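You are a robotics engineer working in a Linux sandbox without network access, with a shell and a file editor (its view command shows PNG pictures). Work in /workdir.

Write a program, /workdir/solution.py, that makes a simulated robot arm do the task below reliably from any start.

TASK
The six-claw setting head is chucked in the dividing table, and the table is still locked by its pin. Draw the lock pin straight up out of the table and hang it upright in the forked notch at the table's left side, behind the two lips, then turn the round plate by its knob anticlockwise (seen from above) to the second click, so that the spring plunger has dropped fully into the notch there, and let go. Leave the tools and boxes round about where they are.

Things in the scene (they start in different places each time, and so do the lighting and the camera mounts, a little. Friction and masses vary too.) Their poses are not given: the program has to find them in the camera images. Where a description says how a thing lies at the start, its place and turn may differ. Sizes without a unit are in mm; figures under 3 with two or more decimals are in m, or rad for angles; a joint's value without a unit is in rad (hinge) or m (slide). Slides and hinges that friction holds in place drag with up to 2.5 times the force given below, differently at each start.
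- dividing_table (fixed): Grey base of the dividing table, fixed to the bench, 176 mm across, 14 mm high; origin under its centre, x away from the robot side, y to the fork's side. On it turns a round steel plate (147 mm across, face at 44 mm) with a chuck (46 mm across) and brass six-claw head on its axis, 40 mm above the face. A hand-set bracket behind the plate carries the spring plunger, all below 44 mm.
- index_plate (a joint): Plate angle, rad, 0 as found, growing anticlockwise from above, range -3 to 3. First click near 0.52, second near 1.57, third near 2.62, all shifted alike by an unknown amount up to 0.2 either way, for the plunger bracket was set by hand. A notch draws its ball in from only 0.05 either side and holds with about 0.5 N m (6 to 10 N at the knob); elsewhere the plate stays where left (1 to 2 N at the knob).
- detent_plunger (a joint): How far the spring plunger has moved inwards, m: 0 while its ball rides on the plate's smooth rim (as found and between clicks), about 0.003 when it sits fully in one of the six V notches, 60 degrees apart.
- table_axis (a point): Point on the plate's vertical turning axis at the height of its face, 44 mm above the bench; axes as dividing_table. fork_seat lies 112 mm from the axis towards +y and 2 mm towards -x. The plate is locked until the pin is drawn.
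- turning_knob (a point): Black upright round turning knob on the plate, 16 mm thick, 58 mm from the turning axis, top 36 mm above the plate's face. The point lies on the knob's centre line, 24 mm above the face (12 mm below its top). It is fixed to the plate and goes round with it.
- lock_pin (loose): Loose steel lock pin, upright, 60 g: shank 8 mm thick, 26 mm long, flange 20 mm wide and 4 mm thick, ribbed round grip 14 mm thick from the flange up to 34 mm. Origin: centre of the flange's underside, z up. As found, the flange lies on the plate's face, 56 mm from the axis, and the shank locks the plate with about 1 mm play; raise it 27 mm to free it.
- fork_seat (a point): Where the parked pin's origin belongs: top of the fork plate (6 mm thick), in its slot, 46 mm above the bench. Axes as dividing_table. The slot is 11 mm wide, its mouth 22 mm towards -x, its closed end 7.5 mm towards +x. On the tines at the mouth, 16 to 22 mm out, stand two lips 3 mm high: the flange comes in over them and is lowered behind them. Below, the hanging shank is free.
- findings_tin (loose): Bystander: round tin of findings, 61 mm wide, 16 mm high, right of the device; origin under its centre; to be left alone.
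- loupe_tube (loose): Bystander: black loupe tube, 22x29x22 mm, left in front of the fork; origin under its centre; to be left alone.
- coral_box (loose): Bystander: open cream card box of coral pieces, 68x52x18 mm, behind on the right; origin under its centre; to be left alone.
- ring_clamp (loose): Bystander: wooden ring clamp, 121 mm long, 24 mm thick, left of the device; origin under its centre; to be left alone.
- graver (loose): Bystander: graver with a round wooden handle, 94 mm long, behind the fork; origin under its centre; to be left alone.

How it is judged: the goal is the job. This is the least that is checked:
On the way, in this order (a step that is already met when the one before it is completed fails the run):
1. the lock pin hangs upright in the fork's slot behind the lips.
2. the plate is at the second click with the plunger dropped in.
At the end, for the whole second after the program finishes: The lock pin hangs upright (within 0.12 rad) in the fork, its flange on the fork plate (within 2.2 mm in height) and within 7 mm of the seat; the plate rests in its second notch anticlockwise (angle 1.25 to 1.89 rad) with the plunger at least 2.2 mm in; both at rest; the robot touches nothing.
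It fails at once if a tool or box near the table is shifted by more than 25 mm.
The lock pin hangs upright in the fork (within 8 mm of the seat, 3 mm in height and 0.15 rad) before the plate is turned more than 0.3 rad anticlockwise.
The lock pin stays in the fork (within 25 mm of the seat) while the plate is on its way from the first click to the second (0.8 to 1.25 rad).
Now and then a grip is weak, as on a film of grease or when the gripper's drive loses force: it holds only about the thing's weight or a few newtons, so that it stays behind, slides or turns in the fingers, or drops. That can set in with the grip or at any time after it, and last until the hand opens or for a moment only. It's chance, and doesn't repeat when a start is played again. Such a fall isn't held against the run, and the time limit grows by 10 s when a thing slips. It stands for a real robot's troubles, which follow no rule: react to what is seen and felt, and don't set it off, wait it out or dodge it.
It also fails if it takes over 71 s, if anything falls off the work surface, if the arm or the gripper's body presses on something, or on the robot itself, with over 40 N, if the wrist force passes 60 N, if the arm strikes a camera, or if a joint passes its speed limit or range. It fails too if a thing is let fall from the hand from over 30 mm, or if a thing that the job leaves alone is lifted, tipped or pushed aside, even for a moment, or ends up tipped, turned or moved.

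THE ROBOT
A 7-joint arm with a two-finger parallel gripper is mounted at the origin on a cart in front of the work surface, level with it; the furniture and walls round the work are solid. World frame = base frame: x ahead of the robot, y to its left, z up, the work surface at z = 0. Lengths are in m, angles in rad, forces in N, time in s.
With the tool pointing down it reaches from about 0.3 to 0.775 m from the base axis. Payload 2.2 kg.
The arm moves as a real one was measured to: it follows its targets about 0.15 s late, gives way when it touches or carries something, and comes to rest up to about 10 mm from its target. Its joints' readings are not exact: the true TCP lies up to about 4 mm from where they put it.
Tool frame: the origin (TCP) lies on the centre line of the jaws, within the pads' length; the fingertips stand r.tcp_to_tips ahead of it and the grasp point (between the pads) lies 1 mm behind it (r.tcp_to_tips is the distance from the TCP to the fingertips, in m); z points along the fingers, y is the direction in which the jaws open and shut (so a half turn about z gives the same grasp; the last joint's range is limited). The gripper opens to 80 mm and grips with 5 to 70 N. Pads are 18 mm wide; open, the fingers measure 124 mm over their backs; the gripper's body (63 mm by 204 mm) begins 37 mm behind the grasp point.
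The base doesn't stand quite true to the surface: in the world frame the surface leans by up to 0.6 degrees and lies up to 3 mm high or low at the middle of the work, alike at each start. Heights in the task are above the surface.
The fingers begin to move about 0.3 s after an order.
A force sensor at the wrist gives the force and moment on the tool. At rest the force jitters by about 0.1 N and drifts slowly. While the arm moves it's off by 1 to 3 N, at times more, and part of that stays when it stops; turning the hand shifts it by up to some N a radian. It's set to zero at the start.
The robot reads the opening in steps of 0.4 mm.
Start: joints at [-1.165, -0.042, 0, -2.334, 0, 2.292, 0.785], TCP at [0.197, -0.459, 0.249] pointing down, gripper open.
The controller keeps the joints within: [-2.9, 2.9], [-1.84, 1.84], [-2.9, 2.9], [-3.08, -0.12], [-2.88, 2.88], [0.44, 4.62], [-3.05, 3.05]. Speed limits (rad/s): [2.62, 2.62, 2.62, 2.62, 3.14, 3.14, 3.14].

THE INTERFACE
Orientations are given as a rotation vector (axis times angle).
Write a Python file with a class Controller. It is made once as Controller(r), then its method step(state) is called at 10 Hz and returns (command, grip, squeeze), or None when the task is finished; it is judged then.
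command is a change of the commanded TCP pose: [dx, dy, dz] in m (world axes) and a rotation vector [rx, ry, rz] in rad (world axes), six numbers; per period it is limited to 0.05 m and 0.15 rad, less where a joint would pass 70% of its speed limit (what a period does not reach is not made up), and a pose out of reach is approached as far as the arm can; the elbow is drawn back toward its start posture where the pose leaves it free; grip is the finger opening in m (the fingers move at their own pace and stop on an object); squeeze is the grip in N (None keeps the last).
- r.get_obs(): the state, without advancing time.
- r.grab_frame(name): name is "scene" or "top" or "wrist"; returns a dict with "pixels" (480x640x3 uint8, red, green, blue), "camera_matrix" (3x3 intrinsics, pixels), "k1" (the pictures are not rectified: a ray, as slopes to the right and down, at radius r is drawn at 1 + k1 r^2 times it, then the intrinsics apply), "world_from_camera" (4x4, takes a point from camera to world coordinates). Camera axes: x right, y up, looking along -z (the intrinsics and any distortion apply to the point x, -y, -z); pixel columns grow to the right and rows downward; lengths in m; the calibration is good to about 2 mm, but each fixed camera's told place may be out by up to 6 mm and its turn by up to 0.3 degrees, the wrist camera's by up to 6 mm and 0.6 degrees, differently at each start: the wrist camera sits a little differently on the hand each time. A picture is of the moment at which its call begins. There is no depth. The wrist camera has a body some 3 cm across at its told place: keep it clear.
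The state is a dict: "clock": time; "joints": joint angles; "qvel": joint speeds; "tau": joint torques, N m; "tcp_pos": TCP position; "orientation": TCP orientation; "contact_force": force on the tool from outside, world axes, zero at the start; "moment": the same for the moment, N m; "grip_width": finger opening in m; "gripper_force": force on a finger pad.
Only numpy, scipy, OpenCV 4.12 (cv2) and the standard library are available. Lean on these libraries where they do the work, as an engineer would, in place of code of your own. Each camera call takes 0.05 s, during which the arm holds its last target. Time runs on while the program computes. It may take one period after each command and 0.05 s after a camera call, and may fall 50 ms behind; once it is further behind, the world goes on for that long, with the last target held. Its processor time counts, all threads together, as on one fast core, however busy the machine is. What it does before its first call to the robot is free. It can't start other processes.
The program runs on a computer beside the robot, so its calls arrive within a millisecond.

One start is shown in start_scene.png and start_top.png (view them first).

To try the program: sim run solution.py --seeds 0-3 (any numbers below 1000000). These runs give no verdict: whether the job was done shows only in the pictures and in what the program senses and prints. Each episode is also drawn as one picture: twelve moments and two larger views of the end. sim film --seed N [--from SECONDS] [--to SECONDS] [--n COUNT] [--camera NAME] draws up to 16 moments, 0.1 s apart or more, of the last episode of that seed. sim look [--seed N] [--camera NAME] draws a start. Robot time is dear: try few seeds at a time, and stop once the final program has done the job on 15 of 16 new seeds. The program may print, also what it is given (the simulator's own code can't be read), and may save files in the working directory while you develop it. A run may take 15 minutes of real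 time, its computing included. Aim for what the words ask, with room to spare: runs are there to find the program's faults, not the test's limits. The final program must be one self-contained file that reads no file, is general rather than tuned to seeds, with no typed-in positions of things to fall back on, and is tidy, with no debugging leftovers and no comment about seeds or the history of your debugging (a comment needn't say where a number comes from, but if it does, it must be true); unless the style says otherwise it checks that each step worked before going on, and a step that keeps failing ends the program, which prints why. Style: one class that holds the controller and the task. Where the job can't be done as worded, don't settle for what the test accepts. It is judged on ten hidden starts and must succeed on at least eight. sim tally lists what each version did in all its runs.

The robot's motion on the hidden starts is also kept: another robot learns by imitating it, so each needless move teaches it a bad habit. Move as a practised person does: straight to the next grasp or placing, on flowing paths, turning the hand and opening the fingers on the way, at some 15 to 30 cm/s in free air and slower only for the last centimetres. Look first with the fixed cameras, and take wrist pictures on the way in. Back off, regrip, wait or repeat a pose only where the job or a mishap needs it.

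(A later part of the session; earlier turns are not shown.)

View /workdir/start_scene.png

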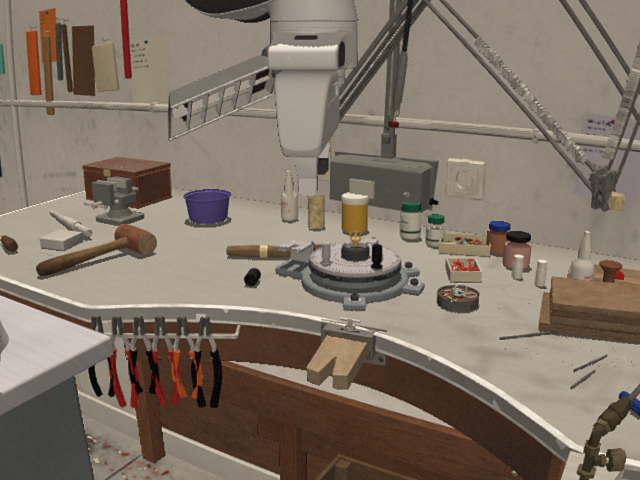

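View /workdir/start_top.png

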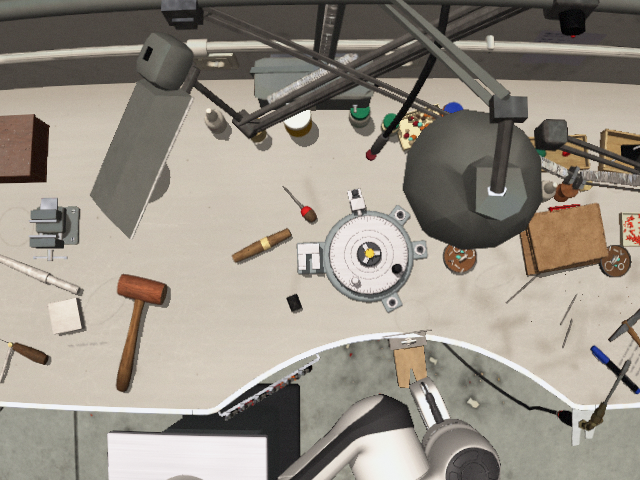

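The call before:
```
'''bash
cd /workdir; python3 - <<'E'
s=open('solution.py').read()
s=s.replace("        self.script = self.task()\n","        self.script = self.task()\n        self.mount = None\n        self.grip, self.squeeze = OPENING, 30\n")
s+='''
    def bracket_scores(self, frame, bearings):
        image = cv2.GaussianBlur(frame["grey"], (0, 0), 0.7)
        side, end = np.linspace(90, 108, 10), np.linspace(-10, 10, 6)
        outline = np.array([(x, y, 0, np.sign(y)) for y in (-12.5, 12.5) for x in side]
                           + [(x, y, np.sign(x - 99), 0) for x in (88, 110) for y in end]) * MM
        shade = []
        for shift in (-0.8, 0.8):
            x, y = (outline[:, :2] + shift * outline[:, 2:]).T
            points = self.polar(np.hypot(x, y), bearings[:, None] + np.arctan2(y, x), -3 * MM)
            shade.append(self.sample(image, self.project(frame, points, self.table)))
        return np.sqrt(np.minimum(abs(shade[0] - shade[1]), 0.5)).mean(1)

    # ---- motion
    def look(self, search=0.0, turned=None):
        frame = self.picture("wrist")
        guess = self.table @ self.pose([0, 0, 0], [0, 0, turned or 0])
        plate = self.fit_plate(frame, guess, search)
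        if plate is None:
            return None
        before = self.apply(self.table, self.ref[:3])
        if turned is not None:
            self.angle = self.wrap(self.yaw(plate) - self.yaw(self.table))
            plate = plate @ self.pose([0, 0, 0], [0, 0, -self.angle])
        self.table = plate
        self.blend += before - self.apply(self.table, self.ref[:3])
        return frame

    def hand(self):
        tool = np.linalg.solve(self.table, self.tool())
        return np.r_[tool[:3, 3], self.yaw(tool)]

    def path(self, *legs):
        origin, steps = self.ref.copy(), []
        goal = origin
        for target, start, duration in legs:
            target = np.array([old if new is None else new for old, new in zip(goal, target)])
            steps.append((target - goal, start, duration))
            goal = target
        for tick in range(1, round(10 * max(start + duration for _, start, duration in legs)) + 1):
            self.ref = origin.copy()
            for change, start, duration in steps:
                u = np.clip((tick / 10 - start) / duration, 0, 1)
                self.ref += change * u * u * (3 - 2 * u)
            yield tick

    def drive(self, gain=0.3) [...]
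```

View /workdir/w.png

```text
seed 0: ran (19.1 s)
  peaks (forces smoothed over 0.04 s; joint_speed as a share of its limit): {'wrist_N': 15.91, 'joint_speed': 0.37}
  printed:
    hold [ 0.0017 -0.0004  0.0219] 0.004856918385027331
    click 1.702796326794897 0.4991927
    angle held 0.005397940934293466
    angle 0.005397940934293466
    angle 1.5825877653062799
    log 480_393
seed 0 drawn, picture: /workdir/pics/film_9_0.png
1 run
 0.00 ref -244.8 -152.6  202.9 hand -246.8 -154.4  204.3 -0.83 tilt   -1.0    2.2 trim    0.0    0.0    0.0 F    0.0    0.0    0.0 w 80.5  0.0 a -0.488 Ft   0.0 0.13
 0.20 ref -239.2 -147.4  199.0 hand -246.8 -154.4  204.3 -0.83 tilt   -1.0    2.2 trim    0.0   -0.0    0.0 F   -0.3   -0.2   -0.3 w 80.5  0.0 a -0.488 Ft   0.0 0.10
 0.30 ref -230.4 -139.4  192.8 hand -246.6 -153.9  204.1 -0.83 tilt   -1.2    2.7 trim    0.3    0.0   -0.1 F   -0.7   -0.6    0.4 w 80.5  0.0 a -0.489 Ft   0.1 0.00
 0.40 ref -219.0 -128.9  184.8 hand -244.3 -150.0  202.6 -0.82 tilt   -2.8    5.8 trim    0.8   -0.2   -0.6 F   -1.6   -0.9    1.0 w 80.5  0.0 a -0.496 Ft  -0.0 0.00
 0.50 ref -205.4 -116.4  175.3 hand -237.8 -141.2  198.7 -0.80 tilt   -6.3   11.9 trim    1.3   -1.1   -1.3 F   -1.0   -0.4    1.0 w 74.5  0.0 a -0.511 Ft  -0.2 0.00
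 0.60 ref -190.1 -102.3  164.5 hand -226.9 -129.9  192.0 -0.76 tilt   -7.7   13.3 trim    1.2   -2.2   -2.0 F   -1.7   -0.8    0.4 w 64.6  0.0 a -0.527 Ft  -0.2 0.00
 0.70 ref -173.6  -87.1  152.9 hand -213.2 -117.3  182.5 -0.71 tilt   -7.1   12.1 trim    1.0   -3.3   -2.4 F   -1.8   -0.7    0.5 w 54.8  0.0 a -0.544 Ft  -0.2 0.00
 0.80 ref -156.4  -71.2  140.8 hand -198.2 -104.1  171.1 -0.65 tilt   -4.8   10.4 trim    0.6   -4.3   -2.5 F   -1.6   -0.1   -0.7 w 45.0  0.0 a -0.564 Ft  -0.6 0.00
 0.90 ref -138.9  -55.2  128.5 hand -182.5  -89.8  158.7 -0.58 tilt   -0.9    9.0 trim    0.5   -5.3   -2.4 F   -1.3   -1.7   -0.4 w 37.4  0.0 a -0.590 Ft   1.0 0.00
 1.00 ref -121.7  -39.3  116.4 hand -167.0  -74.1  146.0 -0.51 tilt    3.6    7.8 trim    0.6   -6.5   -2.2 F   -0.6    0.2   -1.4 w 36.3  0.0 a -0.629 Ft  -0.5 0.00
 1.10 ref -105.2  -24.1  104.8 hand -150.7  -58.5  134.2 -0.43 tilt    5.3    5.0 trim    1.0   -7.6   -2.1 F   -1.0   -0.2   -0.5 w 35.9  0.0 a -0.677 Ft  -0.1 0.00
 1.20 ref  -89.9  -10.1   94.1 hand -133.8  -43.4  123.3 -0.36 tilt    5.2    1.8 trim    1.5   -8.5   -2.4 F   -0.3    1.5   -0.7 w 35.9  0.0 a -0.734 Ft  -1.6 0.00
 1.30 ref  -76.3    2.5   84.5 hand -116.9  -29.0  112.5 -0.28 tilt    4.1   -0.5 trim    2.0   -9.2   -2.9 F   -2.7   -1.3   -0.5 w 35.9  0.0 a -0.804 Ft   0.6 0.00
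 1.40 ref  -64.8   13.0   76.5 hand  -98.4  -10.9  101.4 -0.21 tilt    2.5   -1.4 trim    2.6   -9.6   -3.3 F   -1.7    1.4   -0.8 w 35.9  0.0 a -0.937 Ft  -1.6 0.04
 1.55 ref  -56.1   21.0   69.2 hand  -78.1    5.2   85.8 -0.13 tilt   -0.4   -0.1 trim    3.8   -9.4   -3.7 F   -1.2    0.9   -0.3 w 35.9  0.0 a 5.170 Ft  -0.8 0.00
 1.65 ref  -50.5   26.2   62.0 hand  -69.4   10.1   78.8 -0.09 tilt   -2.4   -0.1 trim    4.3   -8.9   -3.5 F   -1.6   -0.1    1.1 w 35.9  0.0 a 5.092 Ft   0.3 0.00
 1.75 ref  -48.5   28.0   55.9 hand  -61.1   15.2   72.7 -0.05 tilt   -3.1   -0.8 trim    4.9   -8.1   -3.5 F   -1.6   -0.3   -0.3 w 35.9  0.0 a 4.992 Ft   0.6 0.00
 1.85 ref  -48.5   28.0   50.2 hand  -53.6   21.8   66.0 -0.01 tilt   -3.2    0.1 trim    5.2   -7.6   -3.7 F   -0.5   -0.5   -0.5 w 35.9  0.0 a 4.850 Ft   0.7 0.00
 1.95 ref  -48.5   28.0   44.0 hand  -48.8   27.0   58.8  0.01 tilt   -3.1    3.0 trim    5.0   -7.6   -3.6 F   -0.0   -0.0   -0.4 w 35.9  0.0 a 4.730 Ft   0.0 0.00
 2.05 ref  -48.5   28.0   37.8 hand  -47.2   29.1   51.8  0.02 tilt   -2.8    5.6 trim    4.7   -7.6   -3.3 F   -0.6   -0.2   -0.1 w 35.9  0.0 a 4.684 Ft   0.5 0.03
 2.20 ref  -48.5   28.0   32.1 hand  -47.9   26.7   43.3  0.02 tilt   -2.7    5.5 trim    4.9   -7.0   -3.3 F   -2.4   -1.6   -0.2 w 35.9  0.0 a 4.727 Ft   2.6 0.00
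 2.30 ref  -48.5   28.0   27.4 hand  -48.2   25.8   39.5  0.01 tilt   -2.2    4.2 trim    5.1   -6.4   -3.2 F   -2.1   -0.6    0.5 w 35.9  0.0 a 4.744 Ft   1.5 0.00
 2.40 ref  -48.5   28.0   24.2 hand  -48.3   25.9   35.2  0.02 tilt   -2.1    2.7 trim    5.2   -5.9   -3.4 F   -1.7   -1.0   -0.3 w 35.9  0.0 a 4.743 Ft   1.7 0.00
 2.50 ref  -48.5   28.0   23.0 hand  -48.4   26.7   30.1  0.02 tilt   -2.2    1.5 trim    5.3   -5.7   -3.5 F   -2.0   -1.2   -0.1 w 35.9  0.0 a 4.733 Ft   2.0 0.00
 2.60 ref  -48.5   28.0   23.0 hand  -48.5   27.2   25.4  0.02 tilt   -2.5   -0.0 trim    5.3   -5.6   -3.3 F   -1.8   -1.3   -0.2 w 35.9  0.0 a 4.725 Ft   2.1 0.00
 2.70 ref  -48.5   28.0   23.0 hand  -48.3   27.1   22.5  0.02 tilt   -2.7   -2.1 trim    5.3   -5.3   -3.0 F   -1.8   -0.5   -0.8 w 35.9  0.0 a 4.725 Ft   1.4 0.00
 2.80 ref  -48.5   28.0   23.0 hand  -48.0   26.5   21.7  0.02 tilt   -3.0   -4.7 trim    5.3   -4.9   -2.8 F   -1.4   -0.9   -0.5 w 35.9  0.0 a 4.731 Ft   1.4 0.03
 2.95 ref  -48.5   28.0   23.0 hand  -47.3   25.9   22.2  0.02 tilt   -3.5   -7.8 trim    5.1   -4.4   -2.7 F   -1.5   -0.9   -0.0 w 35.9  0.0 a 4.735 Ft   1.6 0.00
 3.05 ref  -48.5   28.0   23.0 hand  -47.3   25.9   22.2  0.02 tilt   -4.2   -8.8 trim    5.0   -3.9   -2.6 F   -1.6   -1.1   -0.0 w 35.9  0.0 a 4.735 Ft   1.7 0.00
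 3.15 ref  -48.5   28.0   23.0 hand  -47.3   25.9   22.1  0.02 tilt   -4.6   -8.9 trim    4.9   -3.4   -2.4 F   -1.4   -0.9   -0.5 w 35.9  0.0 a 4.735 Ft   1.5 0.00
 3.25 ref  -48.5   28.0   23.0 hand  -47.3   26.2   22.0  0.02 tilt   -4.0   -7.7 trim    4.9   -3.4   -2.4 F   -1.5   -1.1    0.2 w 29.9  0.0 a 4.730 Ft   1.7 0.00
 3.35 ref  -48.5   28.0   23.0 hand  -47.2   26.6   22.0  0.01 tilt   -3.1   -6.1 trim    4.9   -3.4   -2.4 F   -1.6   -1.3    0.3 w 20.4  0.0 a 4.723 Ft   1.9 0.00
 3.45 ref  -48.5   28.0   23.0 hand  -46.9   27.5   21.9  0.01 tilt   -2.1   -4.4 trim    4.9   -3.4   -2.4 F   -2.7   -0.8    2.5 w 13.2 29.9 a 4.706 Ft   2.0 0.00
 3.55 ref  -48.5   28.0   25.1 hand  -46.8   27.6   21.9  0.01 tilt   -2.3   -4.5 trim    4.5   -3.1   -2.1 F   -2.6   -0.0    2.9 w 13.2 29.9 a 4.702 Ft   1.3 0.03
 3.70 ref  -48.5   28.0   30.5 hand  -46.7   27.6   21.9  0.00 tilt   -2.2   -4.3 trim    4.2   -2.9   -1.8 F   -3.6    0.2    3.8 w 13.2 29.9 a 4.702 Ft   1.7 0.00
 3.80 ref  -48.5   28.0   38.0 hand  -46.6   27.6   22.0  0.00 tilt   -1.6   -3.7 trim    3.8   -2.7   -1.2 F   -3.1    0.1    1.5 w 13.2 29.9 a 4.702 Ft   1.5 0.00
 3.90 ref  -48.5   28.0   46.0 hand  -46.5   27.4   22.3 -0.00 tilt   -0.4   -3.1 trim    3.4   -2.4    0.2 F   -3.2   -0.2   -1.9 w 13.2 29.9 a 4.703 Ft   1.8 0.00
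 4.00 ref  -48.5   28.0   53.5 hand  -45.7   27.2   24.7 -0.01 tilt    3.2   -4.1 trim    2.9   -2.0    2.6 F   -7.6    1.7   -2.5 w 13.2 30.0 a 4.699 Ft   2.4 0.00
 4.10 ref  -48.5   28.0   58.9 hand  -45.5   27.1   30.4 -0.01 tilt    4.7   -4.9 trim    2.3   -1.7    5.1 F   -6.4    1.2   -2.5 w 13.2 30.0 a 4.699 Ft   2.2 0.00
 4.20 ref  -46.9   30.9   60.9 hand  -45.1   27.0   40.2 -0.01 tilt    4.8   -6.0 trim    1.7   -1.2    6.9 F   -5.3    1.0   -1.2 w 13.2 30.0 a 4.697 Ft   1.9 0.00
 4.30 ref  -42.5   38.6   60.6 hand  -43.4   26.3   52.4 -0.01 tilt    9.7  -11.4 trim    0.7   -0.5    7.1 F   -0.8   -1.5    0.4 w 13.2 29.9 a 4.691 Ft   1.7 0.03
 4.45 ref  -36.3   49.8   60.2 hand  -39.8   26.8   66.1 -0.01 tilt   19.1  -20.1 trim   -0.6    1.1    5.6 F   -1.4   -0.9   -0.1 w 13.2 29.9 a 4.643 Ft   1.5 0.00
 4.55 ref  -28.8   63.0   59.7 hand  -39.1   31.7   66.7 -0.00 tilt   17.4  -17.4 trim   -1.0    2.3    4.2 F   -1.3   -0.8   -1.4 w 13.2 29.9 a 4.555 Ft   1.4 0.00
 4.65 ref  -21.0   77.0   59.2 hand  -37.5   42.0   65.5  0.01 tilt   14.3  -12.1 trim   -1.0    2.5    3.4 F   -1.3   -1.5   -1.5 w 13.2 29.9 a 4.394 Ft   2.0 0.00
 4.75 ref  -13.5   90.2   58.7 hand  -33.7   56.7   65.0  0.02 tilt   12.3   -8.7 trim   -0.6    2.1    2.3 F   -1.9   -2.9    0.3 w 13.2 29.9 a 4.202 Ft   3.1 0.00
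 4.85 ref   -7.2  101.4   58.3 hand  -28.8   73.1   64.7  0.02 tilt   11.3   -7.4 trim    0.1    0.9    1.2 F   -1.4   -1.7   -1.3 w 13.2 29.9 a 4.041 Ft   1.9 0.00
 4.95 ref   -2.9  109.1   58.0 hand  -22.6   88.5   64.4  0.02 tilt   10.8   -6.4 trim    0.8   -0.5    0.0 F   -1.3   -0.2   -0.5 w 13.2 29.9 a 3.915 Ft   1.3 0.02
 5.10 ref   -1.3  112.0   57.9 hand  -12.7  104.2   62.6  0.02 tilt    9.2   -3.9 trim    1.8   -1.3   -0.9 F   -2.2   -0.2   -1.7 w 13.2 29.9 a 3.786 Ft   2.2 0.00
 5.20 ref   -1.3  112.0   57.9 hand   -8.4  108.2   60.8  0.01 tilt    7.3   -1.9 trim    2.4   -1.7   -1.3 F   -1.4   -1.7   -1.4 w 13.2 29.9 a 3.742 Ft   1.5 0.00
 5.30 ref   -1.3  112.0   57.9 hand   -4.7  110.4   59.3  0.01 tilt    5.4   -0.1 trim    2.8   -1.6   -1.5 F   -0.9   -0.9   -1.2 w 13.2 29.9 a 3.708 Ft   1.0 0.00
 5.40 ref   -1.3  112.0   57.9 hand   -2.4  111.3   58.0  0.00 tilt    3.3    1.2 trim    2.9   -1.4   -1.4 F   -2.0   -0.4   -1.4 w 13.2 29.9 a 3.686 Ft   2.0 0.00
 5.50 ref   -1.3  112.0   57.9 hand   -1.4  110.7   57.3  0.00 tilt    1.2    1.3 trim    3.0   -1.1   -1.2 F   -1.9   -1.4   -1.0 w 13.2 29.9 a 3.678 Ft   1.9 0.00
 5.60 ref   -1.3  112.0   57.9 hand   -1.1  110.1   57.3 -0.00 tilt   -0.2    0.9 trim    3.1   -0.7   -1.1 F   -1.7   -1.4   -0.9 w 13.2 29.9 a 3.675 Ft   1.7 0.00
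 5.70 ref   -1.3  112.0   57.9 hand   -1.0  110.3   57.4 -0.00 tilt   -0.8    0.7 trim    3.1   -0.3   -1.0 F   -1.9   -1.0   -0.6 w 13.2 29.9 a 3.674 Ft   1.9 0.00
 5.80 ref   -1.3  112.0   57.2 hand   -0.9  111.0   57.3 -0.00 tilt   -0.9    0.7 trim    3.1   -0.1   -1.0 F   -1.6   -0.9   -0.8 w 13.2 29.9 a 3.673 Ft   1.6 0.03
 5.95 ref   -1.3  112.0   55.2 hand   -0.8  111.7   57.2 -0.00 tilt   -1.2    0.5 trim    3.0    0.0   -1.0 F   -1.3   -0.9   -0.6 w 13.2 29.9 a 3.673 Ft   1.4 0.00
 6.05 ref   -1.3  112.0   52.3 hand   -0.8  111.7   57.1 -0.00 tilt   -1.4    0.3 trim    2.9    0.1   -1.0 F   -1.6   -1.1   -0.5 w 13.2 29.9 a 3.673 Ft   1.6 0.00
 6.15 ref   -1.3  112.0   48.6 hand   -1.1  111.7   56.6 -0.00 tilt   -2.4    0.6 trim    2.9    0.2   -1.0 F   -1.5   -1.0   -0.4 w 13.2 29.9 a 3.675 Ft   1.5 0.00
 6.25 ref   -1.3  112.0   44.4 hand   -1.8  111.8   54.6 -0.00 tilt   -5.3    2.2 trim    3.1    0.1   -1.0 F   -1.9   -1.4   -0.3 w 13.2 29.9 a 3.682 Ft   2.0 0.00
 6.35 ref   -1.3  112.0   39.9 hand   -3.1  112.2   51.3 -0.00 tilt  -10.2    4.9 trim    3.6   -0.1   -1.0 F   -1.8   -1.2    0.0 w 13.2 29.9 a 3.693 Ft   1.8 0.00
 6.45 ref   -1.3  112.0   35.5 hand   -4.6  112.6   47.3 -0.00 tilt  -16.0    8.1 trim    4.3   -0.5   -1.0 F   -1.9   -0.7   -0.8 w 13.2 29.9 a 3.706 Ft   2.0 0.00
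 6.55 ref   -1.3  112.0   31.2 hand   -5.5  112.8   43.3 -0.00 tilt  -21.4   11.1 trim    5.1   -1.0   -1.0 F   -2.2   -1.9   -0.8 w 13.2 29.9 a 3.714 Ft   2.3 0.00
 6.65 ref   -1.3  112.0   27.5 hand   -5.4  112.9   39.3 -0.00 tilt  -23.5   12.4 trim    5.8   -1.4   -1.0 F   -1.2   -1.0   -0.8 w 13.2 29.9 a 3.713 Ft   1.3 0.00
 6.75 ref   -1.3  112.0   24.6 hand   -4.6  112.8   35.1 -0.00 tilt  -20.9   11.3 trim    6.4   -1.8   -1.0 F   -1.5   -1.0   -0.3 w 13.2 29.9 a 3.706 Ft   1.5 0.00
 6.85 ref   -1.3  112.0   22.6 hand   -3.7  112.6   30.8 -0.00 tilt  -16.8    9.3 trim    6.7   -2.0   -1.0 F   -0.8   -0.9    0.0 w 13.2 29.9 a 3.698 Ft   0.8 0.00
 6.95 ref   -1.3  112.0   21.9 hand   -2.8  112.5   27.1 -0.00 tilt  -12.6    7.2 trim    6.9   -2.2   -1.0 F   -1.9   -0.9   -0.3 w 13.2 29.9 a 3.690 Ft   1.9 0.00
 7.05 ref   -1.3  112.0   21.9 hand   -2.1  112.3   24.4 -0.01 tilt   -9.0    5.3 trim    6.9   -2.2   -1.0 F   -1.4   -1.4   -0.5 w 13.2 29.9 a 3.684 Ft   1.4 0.00
 7.15 ref   -1.3  112.0   21.9 hand   -1.0  112.2   24.4 -0.01 tilt   -5.3    3.0 trim    6.9   -2.2   -1.0 F   -1.7   -0.8   -0.4 w 13.2 29.9 a 3.674 Ft   1.7 0.00
 7.25 ref   -1.3  112.0   21.9 hand   -0.8  112.1   24.3 -0.01 tilt   -4.3    2.3 trim    6.9   -2.2   -1.0 F   -1.8   -0.9   -0.4 w 13.2 29.9 a 3.672 Ft   1.8 0.00
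 7.35 ref   -1.3  112.0   21.9 hand   -0.8  112.1   24.3 -0.01 tilt   -4.2    2.1 trim    6.9   -2.2   -1.0 F   -1.6   -0.5    0.3 w 13.2 29.9 a 3.672 Ft   1.6 0.00
 7.45 ref   -1.3  112.0   21.9 hand   -0.8  112.2   24.1 -0.01 tilt   -4.1    2.0 trim    6.9   -2.2   -1.0 F   -1.7   -0.8    0.3 w 13.2 29.9 a 3.672 Ft   1.7 0.03
 7.60 ref   -1.3  112.0   21.9 hand   -0.7  112.2   24.1 -0.01 tilt   -4.0    1.8 trim    6.9   -2.2   -1.0 F   -1.9   -0.9    0.4 w 13.2 29.9 a 3.672 Ft   1.9 0.00
 7.70 ref   -1.3  112.0   21.9 hand   -0.7  112.2   24.1 -0.01 tilt   -4.0    1.7 trim    6.9   -2.2   -1.0 F   -1.8   -0.9    0.4 w 13.2 29.9 a 3.672 Ft   1.8 0.00
 7.80 ref   -1.3  112.0   21.9 hand   -0.7  112.2   24.1 -0.01 tilt   -4.0    1.7 trim    6.9   -2.2   -1.0 F   -1.7   -0.5    0.3 w 13.2 29.9 a 3.671 Ft   1.7 0.00
 7.90 ref   -1.3  112.0   21.9 hand   -0.7  112.1   24.1 -0.01 tilt   -3.9    1.6 trim    6.9   -2.2   -1.0 F   -1.7   -0.7   -0.1 w 19.3  0.0 a 3.671 Ft   1.7 0.00
 8.00 ref   -1.3  112.0   25.9 hand   -0.7  112.1   24.1 -0.01 tilt   -3.9    1.5 trim    6.7   -2.1   -1.7 F   -1.7   -0.7    0.1 w 29.1  0.0 a 3.671 Ft   1.7 0.02
 8.15 ref   -1.3  112.0   35.3 hand   -0.7  112.1   24.1 -0.01 tilt   -3.9    1.4 trim    6.6   -2.1   -2.2 F   -1.8   -0.7    0.0 w 35.5  0.0 a 3.671 Ft   1.8 0.00
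 8.25 ref   -1.3  112.0   46.6 hand    0.0  112.0   24.6 -0.01 tilt   -2.7    0.6 trim    6.3   -2.0   -2.0 F   -1.6   -1.2   -0.1 w 35.9  0.0 a 3.665 Ft   1.6 0.00
 8.35 ref   -1.3  112.0   56.0 hand    2.7  111.5   26.8 -0.01 tilt    2.4   -2.3 trim    5.3   -1.5   -0.8 F   -2.1   -2.0    0.1 w 35.9  0.0 a 3.641 Ft   2.0 0.03
 8.50 ref   -1.6  110.2   60.0 hand    8.3  110.3   37.2 -0.01 tilt   18.6  -11.9 trim    3.0   -0.2    1.6 F   -1.8   -0.7   -0.1 w 35.9  0.0 a 3.590 Ft   1.7 0.00
 8.60 ref   -2.5  105.0   60.0 hand   10.5  109.7   45.7 -0.01 tilt   25.7  -15.6 trim    0.6    1.1    2.9 F   -0.9   -1.2   -0.6 w 35.9  0.0 a 3.569 Ft   0.8 0.00
 8.70 ref   -3.8   97.0   60.0 hand   10.1  108.5   54.3 -0.02 tilt   24.6  -13.1 trim   -1.3    2.4    3.3 F   -0.9   -1.4    0.6 w 35.9  0.0 a 3.572 Ft   0.8 0.03
 8.85 ref   -5.6   86.7   60.0 hand    4.6  103.3   60.6 -0.07 tilt   16.2   -7.8 trim   -2.5    3.2    3.1 F   -2.4   -0.6   -0.4 w 35.9  0.0 a 3.621 Ft   2.4 0.00
 8.95 ref   -7.7   74.4   60.0 hand    0.8   98.4   60.2 -0.12 tilt   11.0   -5.3 trim   -2.9    3.6    3.1 F   -2.9   -1.6   -0.5 w 35.9  0.0 a 3.657 Ft   2.9 0.00
 9.05 ref  -10.0   60.7   60.0 hand   -3.1   89.6   58.9 -0.19 tilt    6.0   -4.2 trim   -2.9    4.1    3.5 F   -2.0   -1.5    0.4 w 35.9  0.0 a 3.700 Ft   2.0 0.00
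 9.15 ref  -12.6   46.0   60.0 hand   -6.7   77.5   58.6 -0.29 tilt    2.5   -4.6 trim   -2.5    4.7    3.8 F   -0.2   -0.1    0.6 w 35.9  0.0 a 3.752 Ft   0.2 0.00
 9.25 ref  -15.1   30.9   60.0 hand  -10.4   63.3   58.7 -0.41 tilt    0.8   -5.4 trim   -1.8    5.3    4.0 F   -0.7   -0.4    0.2 w 35.9  0.0 a 3.829 Ft   0.7 0.03
 9.40 ref  -17.7   15.8   60.0 hand  -16.0   44.5   59.3 -0.58 tilt   -0.8   -6.4 trim   -0.9    5.1    4.2 F   -1.9   -1.4    1.3 w 35.9  0.0 a 4.011 Ft   2.3 0.00
 9.50 ref  -20.2    1.1   60.0 hand  -18.3   35.8   60.2 -0.68 tilt   -0.1   -5.3 trim   -0.1    4.6    4.0 F   -1.2    0.3    0.2 w 35.9  0.0 a 4.137 Ft   0.9 0.00
 9.60 ref  -22.6  -12.6   60.0 hand  -21.1   23.8   62.2 -0.81 tilt   -0.0   -5.0 trim    0.8    4.1    3.4 F    2.7    0.2    2.3 w 35.9  0.0 a 4.391 Ft  -2.1 0.00
 9.70 ref  -24.7  -24.9   60.0 hand  -24.7    8.8   65.0 -0.95 tilt   -0.4   -5.0 trim    2.0    3.7    2.1 F    0.4    0.6   -0.2 w 35.9  0.0 a 4.895 Ft  -0.6 0.00
 9.80 ref  -26.4  -35.3   60.0 hand  -27.9   -5.5   67.0 -1.10 tilt   -0.7   -4.4 trim    3.4    3.1    0.5 F    0.0   -0.0    0.8 w 35.9  0.0 a -0.853 Ft   0.0 0.00
 9.90 ref  -27.8  -43.3   60.0 hand  -29.8  -18.5   66.9 -1.24 tilt   -1.0   -3.0 trim    4.5    2.5   -0.9 F   -1.0    0.2   -0.6 w 35.9  0.0 a -0.492 Ft  -0.7 0.03
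10.05 ref  -28.7  -48.4   60.0 hand  -30.4  -32.4   63.7 -1.43 tilt   -2.5   -1.0 trim    4.9    1.3   -1.6 F    0.6    0.3   -0.7 w 35.9  0.0 a -0.230 Ft   0.2 0.00
10.15 ref  -29.0  -50.2   60.0 hand  -29.7  -37.6   61.5 -1.54 tilt   -2.1    1.1 trim    5.0    0.4   -1.7 F    1.1    1.3   -1.3 w 35.9  0.0 a -0.145 Ft   0.0 0.00
10.25 ref  -29.0  -50.2   58.5 hand  -29.3  -43.4   60.3 -1.66 tilt   -1.6    2.4 trim    5.0   -0.0   -1.6 F   -0.3   -0.6    0.1 w 35.9  0.0 a -0.070 Ft   0.1 0.00
10.35 ref  -29.0  -50.2   54.5 hand  -29.2  -48.3   59.8 -1.78 tilt   -1.3    3.5 trim    5.0   -0.2   -1.6 F    2.3   -2.2   -0.8 w 35.9  0.0 a -0.021 Ft   3.2 0.00
10.45 ref  -29.0  -50.2   48.9 hand  -28.8  -49.8   59.2 -1.88 tilt   -0.9    4.9 trim    4.9   -0.2   -1.6 F    1.5   -0.6   -0.3 w 35.9  0.0 a -0.001 Ft   1.6 0.00
10.55 ref  -29.0  -50.2   42.5 hand  -28.8  -48.5   56.8 -1.96 tilt   -2.0    7.5 trim    4.6   -0.6   -1.7 F    3.0   -1.0    0.9 w 35.9  0.0 a -0.012 Ft   3.1 0.03
10.70 ref  -29.0  -50.2   36.1 hand  -30.1  -46.6   50.2 -2.06 tilt   -9.0   14.1 trim    4.6   -1.6   -2.1 F    3.6   -1.1    1.0 w 35.9  0.0 a -0.049 Ft   3.6 0.00
10.80 ref  -29.0  -50.2   30.5 hand  -31.0  -46.5   45.8 -2.10 tilt  -14.1   17.6 trim    4.8   -2.5   -2.4 F    1.9   -2.6    0.4 w 35.9  0.0 a -0.064 Ft   3.0 0.00
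10.90 ref  -29.0  -50.2   26.5 hand  -32.0  -46.6   40.5 -2.12 tilt  -20.7   20.3 trim    5.2   -3.4   -2.6 F    3.2   -1.4    0.0 w 35.9  0.0 a -0.078 Ft   3.4 0.00
11.00 ref  -29.0  -50.2   25.0 hand  -32.2  -47.4   34.5 -2.13 tilt  -23.7   17.3 trim    5.7   -4.1   -2.9 F    2.8   -1.5   -0.5 w 35.9  0.0 a -0.073 Ft   3.1 0.00
11.10 ref  -29.0  -50.2   25.0 hand  -31.5  -47.9   28.8 -2.13 tilt  -22.0   12.6 trim    5.9   -4.6   -2.9 F    2.7   -2.1   -0.6 w 35.9  0.0 a -0.057 Ft   3.5 0.00
11.20 ref  -29.0  -50.2   25.0 hand  -30.1  -48.3   24.7 -2.13 tilt  -16.3    9.4 trim    5.9   -5.0   -2.6 F    1.7   -0.9   -0.9 w 35.9  0.0 a -0.035 Ft   1.9 0.00
11.30 ref  -29.0  -50.2   25.0 hand  -28.8  -48.7   23.4 -2.13 tilt   -8.8    8.1 trim    5.6   -5.2   -2.2 F    2.3   -1.8   -0.1 w 35.9  0.0 a -0.010 Ft   2.9 0.03
11.45 ref  -29.0  -50.2   25.0 hand  -27.1  -49.6   23.6 -2.13 tilt    0.9    8.7 trim    5.1   -5.2   -1.9 F    2.3   -1.6   -0.4 w 35.9  0.0 a 0.023 Ft   2.8 0.00
11.55 ref  -29.0  -50.2   25.0 hand  -26.7  -50.0   23.6 -2.13 tilt    3.4    8.4 trim    4.6   -5.0   -1.6 F    2.5   -1.1    0.1 w 35.9  0.0 a 0.033 Ft   2.7 0.00
11.65 ref  -29.0  -50.2   25.0 hand  -26.5  -50.2   23.3 -2.13 tilt    3.4    6.9 trim    4.1   -4.8   -1.2 F    2.4   -1.1    0.4 w 35.9  0.0 a 0.038 Ft   2.7 0.00
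11.75 ref  -29.0  -50.2   25.0 hand  -26.4  -50.5   23.0 -2.12 tilt    2.4    5.0 trim    4.1   -4.8   -1.2 F    2.8   -1.7    0.1 w 29.9  0.0 a 0.041 Ft   3.3 0.00
11.85 ref  -29.0  -50.2   25.0 hand  -26.4  -50.7   22.7 -2.11 tilt    1.2    3.4 trim    4.1   -4.8   -1.2 F    2.3   -1.6    0.3 w 20.4  0.0 a 0.043 Ft   2.8 0.00
11.95 ref  -29.0  -50.2   25.0 hand  -26.6  -50.8   22.5 -2.11 tilt    0.1    3.1 trim    4.1   -4.8   -1.2 F    1.6   -0.3    2.6 w 15.5 30.0 a 0.041 Ft   1.5 0.00
12.05 ref  -28.8  -50.3   25.0 hand  -26.5  -50.9   22.5 -2.10 tilt   -0.0    3.2 trim    4.1   -4.8   -1.2 F    1.0   -0.3    2.4 w 15.5 30.0 a 0.043 Ft   1.1 0.00
12.15 ref  -28.4  -50.6   25.0 hand  -26.5  -50.9   22.4 -2.10 tilt    0.3    3.6 trim    4.1   -4.8   -1.2 F    1.5   -0.2    2.5 w 15.5 30.0 a 0.044 Ft   1.4 0.00
12.25 ref  -27.6  -51.0   25.0 hand  -26.4  -50.9   22.5 -2.10 tilt    0.6    4.0 trim    4.1   -4.8   -1.2 F    1.1    0.1    2.6 w 15.5 30.0 a 0.045 Ft   0.9 0.00
12.35 ref  -26.5  -51.6   25.0 hand  -26.4  -50.9   22.5 -2.09 tilt    0.4    4.2 trim    4.1   -4.8   -1.2 F    0.7    0.3    2.6 w 15.5 30.0 a 0.046 Ft   0.5 0.00
12.45 ref  -25.1  -52.3   25.0 hand  -26.2  -51.0   22.5 -2.09 tilt   -0.1    3.9 trim    4.1   -4.8   -1.2 F    0.5   -0.6    1.8 w 15.5 30.0 a 0.049 Ft   0.8 0.00
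12.55 ref  -23.5  -53.0   25.0 hand  -25.9  -51.2   22.5 -2.08 tilt   -1.0    3.0 trim    4.1   -4.8   -1.2 F    1.3   -0.4   -0.2 w 15.5 30.0 a 0.056 Ft   1.3 0.00
12.65 ref  -21.6  -53.8   25.0 hand  -25.5  -51.4   22.6 -2.06 tilt   -0.9    2.6 trim    4.1   -4.8   -1.2 F    3.2   -1.4   -3.6 w 15.5 30.0 a 0.063 Ft   3.5 0.00
12.75 ref  -19.4  -54.7   25.0 hand  -24.6  -51.8   22.6 -2.04 tilt    0.6    1.6 trim    4.1   -4.8   -1.2 F    2.9   -2.3   -4.2 w 15.5 30.0 a 0.081 Ft   3.6 0.00
12.85 ref  -17.0  -55.5   25.0 hand  -23.1  -52.6   22.6 -2.01 tilt    1.9    0.5 trim    4.1   -4.8   -1.2 F    2.8   -1.9   -4.4 w 15.5 30.0 a 0.110 Ft   3.3 0.00
12.95 ref  -14.3  -56.2   25.0 hand  -21.2  -53.3   22.6 -1.98 tilt    3.2   -1.2 trim    4.1   -4.8   -1.2 F    2.8   -2.0   -3.8 w 15.5 30.0 a 0.145 Ft   3.4 0.00
13.05 ref  -11.5  -56.9   25.0 hand  -19.0  -54.2   22.6 -1.94 tilt    4.7   -3.4 trim    4.1   -4.8   -1.2 F    1.1   -0.6   -2.1 w 15.5 30.0 a 0.186 Ft   1.3 0.00
13.15 ref   -8.4  -57.4   25.0 hand  -16.6  -55.0   22.6 -1.89 tilt    6.4   -5.7 trim    4.1   -4.8   -1.2 F    3.1   -1.6   -4.1 w 15.5 30.0 a 0.230 Ft   3.4 0.00
13.25 ref   -5.1  -57.8   25.0 hand  -13.9  -55.8   22.6 -1.84 tilt    8.4   -8.4 trim    4.1   -4.8   -1.2 F    1.7   -0.8   -3.4 w 15.5 30.1 a 0.279 Ft   1.8 0.00
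13.35 ref   -1.7  -58.0   25.0 hand  -11.1  -56.4   22.7 -1.79 tilt   10.4  -11.0 trim    4.1   -4.8   -1.2 F    2.7   -1.0   -4.0 w 15.5 30.1 a 0.329 Ft   2.9 0.00
13.45 ref    1.8  -58.0   25.0 hand   -7.9  -57.0   22.7 -1.74 tilt   12.8  -14.0 trim    4.1   -4.8   -1.2 F    0.3    0.1   -1.5 w 15.5 30.2 a 0.386 Ft   0.3 0.00
13.55 ref    5.4  -57.7   25.0 hand   -4.6  -57.4   22.6 -1.68 tilt   14.2  -16.2 trim    4.1   -4.8   -1.2 F    0.6    0.6   -2.0 w 15.5 30.2 a 0.443 Ft   0.6 0.00
13.65 ref    9.1  -57.3   25.0 hand   -1.4  -57.5   22.6 -1.62 tilt   14.6  -16.8 trim    4.1   -4.8   -1.2 F    0.2   -1.0   -3.5 w 15.5 30.2 a 0.500 Ft   0.3 0.00
13.75 ref   12.8  -56.6   25.0 hand    2.3  -57.5   22.6 -1.56 tilt   15.1  -17.6 trim    4.1   -4.8   -1.2 F   -1.3   -0.9   -1.3 w 15.5 30.2 a 0.564 Ft  -1.3 0.00
13.85 ref   16.4  -55.6   25.0 hand    6.6  -57.1   22.6 -1.49 tilt   16.3  -19.0 trim    4.1   -4.8   -1.2 F    0.5   -0.9   -2.2 w 15.5 30.2 a 0.638 Ft   0.4 0.00
13.95 ref   20.0  -54.4   25.0 hand    7.3  -56.9   22.7 -1.43 tilt    9.2  -14.5 trim    4.1   -4.8   -1.2 F   -6.3   -0.0   -0.2 w 15.5 30.0 a 0.652 Ft  -6.3 0.00
14.05 ref   23.6  -53.0   25.0 hand    7.6  -56.3   22.8 -1.38 tilt    4.6  -10.9 trim    4.1   -4.8   -1.2 F   -8.7    0.7   -0.2 w 15.5 30.0 a 0.658 Ft  -8.5 0.00
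14.15 ref   27.0  -51.3   25.0 hand    7.7  -55.9   22.8 -1.31 tilt   -1.2   -7.6 trim    4.1   -4.8   -1.2 F  -11.7    0.9   -0.2 w 15.5 30.0 a 0.660 Ft -11.4 0.00
14.25 ref   30.2  -49.5   25.0 hand    7.6  -55.3   22.8 -1.25 tilt   -8.1   -4.6 trim    4.1   -4.8   -1.2 F  -14.0   -0.8    0.2 w 15.5 30.1 a 0.659 Ft -14.0 0.00
14.35 ref   33.3  -47.5   25.0 hand    8.4  -54.9   22.7 -1.18 tilt  -12.6   -3.6 trim    4.1   -4.8   -1.2 F  -16.4   -1.2    3.7 w 15.5 30.1 a 0.675 Ft -16.4 0.00
14.45 ref   36.2  -45.3   25.0 hand   15.5  -53.3   22.7 -1.11 tilt   -6.3   -7.8 trim    4.1   -4.8   -1.2 F   -9.8   -4.3   -2.0 w 15.5 30.0 a 0.807 Ft -10.6 0.00
14.55 ref   38.9  -43.0   25.0 hand   20.1  -51.9   22.7 -1.03 tilt   -6.5  -11.3 trim    4.1   -4.8   -1.2 F   -9.7   -2.9   -1.7 w 15.5 30.0 a 0.893 Ft -10.1 0.00
14.65 ref   41.4  -40.7   25.0 hand   23.4  -50.4   22.6 -0.96 tilt   -5.1  -13.5 trim    4.1   -4.8   -1.2 F  -11.5   -3.7    1.2 w 15.5 30.0 a 0.958 Ft -12.0 0.00
14.75 ref   43.6  -38.3   25.0 hand   26.3  -49.0   22.6 -0.90 tilt   -4.3  -14.6 trim    4.1   -4.8   -1.2 F   -9.7   -4.0   -1.1 w 15.5 30.0 a 1.016 Ft -10.4 0.00
14.85 ref   45.6  -35.9   25.0 hand   29.3  -47.2   22.6 -0.84 tilt   -3.2  -15.8 trim    4.1   -4.8   -1.2 F  -10.9   -4.9   -0.9 w 15.5 30.0 a 1.080 Ft -11.8 0.00
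14.95 ref   47.4  -33.5   25.0 hand   31.8  -45.5   22.6 -0.78 tilt   -3.1  -16.6 trim    4.1   -4.8   -1.2 F   -9.6   -5.1   -2.1 w 15.5 30.0 a 1.134 Ft -10.8 0.00
15.05 ref   48.9  -31.2   25.0 hand   34.3  -43.6   22.6 -0.72 tilt   -2.4  -17.4 trim    4.1   -4.8   -1.2 F   -9.2   -5.3   -1.1 w 15.5 30.0 a 1.189 Ft -10.6 0.00
15.15 ref   50.2  -29.0   25.0 hand   36.4  -41.8   22.6 -0.67 tilt   -1.8  -17.9 trim    4.1   -4.8   -1.2 F  -10.4   -4.6   -1.8 w 15.5 30.0 a 1.240 Ft -10.8 0.00
15.25 ref   51.3  -27.0   25.0 hand   38.5  -39.9   22.6 -0.62 tilt   -0.6  -18.2 trim    4.1   -4.8   -1.2 F   -9.1   -4.8   -1.7 w 15.5 30.0 a 1.291 Ft  -9.8 0.00
15.35 ref   52.3  -25.1   25.0 hand   40.2  -38.1   22.6 -0.57 tilt    0.7  -18.2 trim    4.1   -4.8   -1.2 F   -8.7   -6.5   -2.0 w 15.5 30.0 a 1.337 Ft -10.7 0.00
15.45 ref   53.0  -23.5   25.0 hand   41.8  -36.3   22.6 -0.53 tilt    1.9  -18.0 trim    4.1   -4.8   -1.2 F   -8.2   -4.8   -1.2 w 15.5 30.0 a 1.378 Ft  -9.0 0.00
15.55 ref   53.6  -22.1   25.0 hand   43.1  -34.8   22.6 -0.49 tilt    3.4  -17.6 trim    4.1   -4.8   -1.2 F   -8.2   -6.3   -2.4 w 15.5 30.0 a 1.415 Ft -10.0 0.00
15.65 ref   54.1  -21.0   25.0 hand   44.1  -33.4   22.6 -0.46 tilt    4.9  -17.0 trim    4.1   -4.8   -1.2 F   -6.9   -6.0   -2.4 w 15.5 30.0 a 1.447 Ft  -9.0 0.00
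15.75 ref   54.4  -20.1   25.0 hand   45.0  -32.1   22.6 -0.43 tilt    6.4  -16.1 trim    4.1   -4.8   -1.2 F   -6.9   -5.0   -2.2 w 15.5 30.0 a 1.475 Ft  -8.1 0.00
15.85 ref   54.6  -19.6   25.0 hand   45.9  -30.9   22.5 -0.40 tilt    7.5  -15.5 trim    4.1   -4.8   -1.2 F   -7.2   -4.7   -2.3 w 15.5 29.9 a 1.502 Ft  -8.0 0.00
15.95 ref   54.6  -19.4   25.0 hand   46.4  -30.0   22.5 -0.38 tilt    7.8  -15.6 trim    4.1   -4.8   -1.2 F   -7.3   -4.6   -2.4 w 15.5 29.9 a 1.521 Ft  -7.8 0.00
16.05 ref   54.6  -19.4   25.0 hand   46.9  -29.2   22.5 -0.37 tilt    8.0  -15.7 trim    4.1   -4.8   -1.2 F   -7.3   -6.3   -2.4 w 15.5 30.0 a 1.537 Ft  -9.2 0.00
16.15 ref   54.6  -19.4   25.0 hand   47.2  -28.8   22.6 -0.36 tilt    8.2  -15.8 trim    4.1   -4.8   -1.2 F   -7.4   -5.6   -2.5 w 15.5 30.0 a 1.546 Ft  -8.6 0.00
16.25 ref   54.6  -19.4   25.0 hand   47.2  -28.7   22.5 -0.35 tilt    8.1  -15.8 trim    4.1   -4.8   -1.2 F   -7.3   -5.7   -2.4 w 15.5 30.0 a 1.548 Ft  -8.6 0.00
16.35 ref   54.6  -19.4   25.0 hand   47.3  -28.6   22.6 -0.35 tilt    7.8  -16.3 trim    4.1   -4.8   -1.2 F   -7.4   -5.6   -2.3 w 15.5 30.0 a 1.551 Ft  -8.6 0.00
16.45 ref   54.6  -19.4   25.0 hand   47.4  -28.5   22.5 -0.35 tilt    6.4  -17.8 trim    4.1   -4.8   -1.2 F   -9.4   -4.6    0.1 w 15.5 30.0 a 1.552 Ft  -8.8 0.00
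16.55 ref   54.6  -19.4   25.0 hand   47.4  -28.5   22.5 -0.35 tilt    4.3  -19.3 trim    4.1   -4.8   -1.2 F   -9.8   -3.9    0.7 w 15.5 30.0 a 1.553 Ft  -8.3 0.03
16.70 ref   54.6  -19.4   25.0 hand   47.4  -28.5   22.5 -0.35 tilt    2.2  -20.1 trim    4.1   -4.8   -1.2 F   -9.9   -3.9    1.1 w 15.5 30.1 a 1.552 Ft  -8.5 0.00
16.80 ref   54.6  -19.4   25.0 hand   47.4  -28.5   22.5 -0.35 tilt    1.8  -19.7 trim    4.1   -4.8   -1.2 F  -10.1   -3.6    1.9 w 15.5 30.1 a 1.553 Ft  -8.3 0.00
16.90 ref   54.6  -19.4   25.0 hand   47.4  -28.5   22.5 -0.35 tilt    1.4  -19.1 trim    4.1   -4.8   -1.2 F  -10.5   -3.3    2.3 w 15.5 30.1 a 1.553 Ft  -8.2 0.00
17.00 ref   54.6  -19.4   25.0 hand   49.8  -26.4   23.6 -0.35 tilt    5.9  -18.3 trim    4.1   -4.8   -1.2 F   -3.6   -2.5   -1.5 w 21.5  1.4 a 1.607 Ft  -3.9 0.00
17.10 ref   54.6  -19.4   28.3 hand   53.2  -22.9   25.3 -0.34 tilt   11.1  -18.3 trim    4.1   -4.8   -1.2 F   -0.5    0.2    0.7 w 31.0  0.0 a 1.687 Ft  -0.0 0.03
17.25 ref   54.6  -19.4   36.7 hand   55.1  -21.2   26.2 -0.35 tilt   13.2  -19.3 trim    4.1   -4.8   -1.2 F   -1.6   -0.3   -0.1 w 35.9  0.0 a 1.727 Ft  -0.9 0.00
17.35 ref   54.6  -19.4   47.5 hand   55.9  -21.9   27.1 -0.35 tilt   15.2  -20.4 trim    4.1   -4.8   -1.2 F   -1.2   -0.5   -0.9 w 35.9  0.0 a 1.721 Ft  -0.9 0.00
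17.45 ref   54.6  -19.4   58.3 hand   58.6  -23.3   29.9 -0.35 tilt   21.1  -23.6 trim    4.1   -4.8   -1.2 F   -1.5   -0.5   -1.1 w 35.9  0.0 a 1.716 Ft  -1.1 0.00
17.55 ref   54.6  -19.4   66.7 hand   62.1  -24.7   35.9 -0.35 tilt   28.3  -28.0 trim    4.1   -4.8   -1.2 F   -1.1    0.5   -2.0 w 35.9  0.0 a 1.716 Ft   0.0 0.00
17.65 ref   54.6  -19.4   70.0 hand   65.2  -24.5   46.2 -0.35 tilt   30.8  -30.1 trim    4.1   -4.8   -1.2 F   -1.0    0.6   -1.1 w 35.9  0.0 a 1.735 Ft   0.2 0.03
17.80 ref   54.6  -19.4   70.0 hand   66.0  -24.6   62.6 -0.35 tilt   29.9  -30.4 trim    4.1   -4.8   -1.2 F   -0.5   -0.3    1.6 w 35.9  0.0 a 1.738 Ft  -0.5 0.00
```

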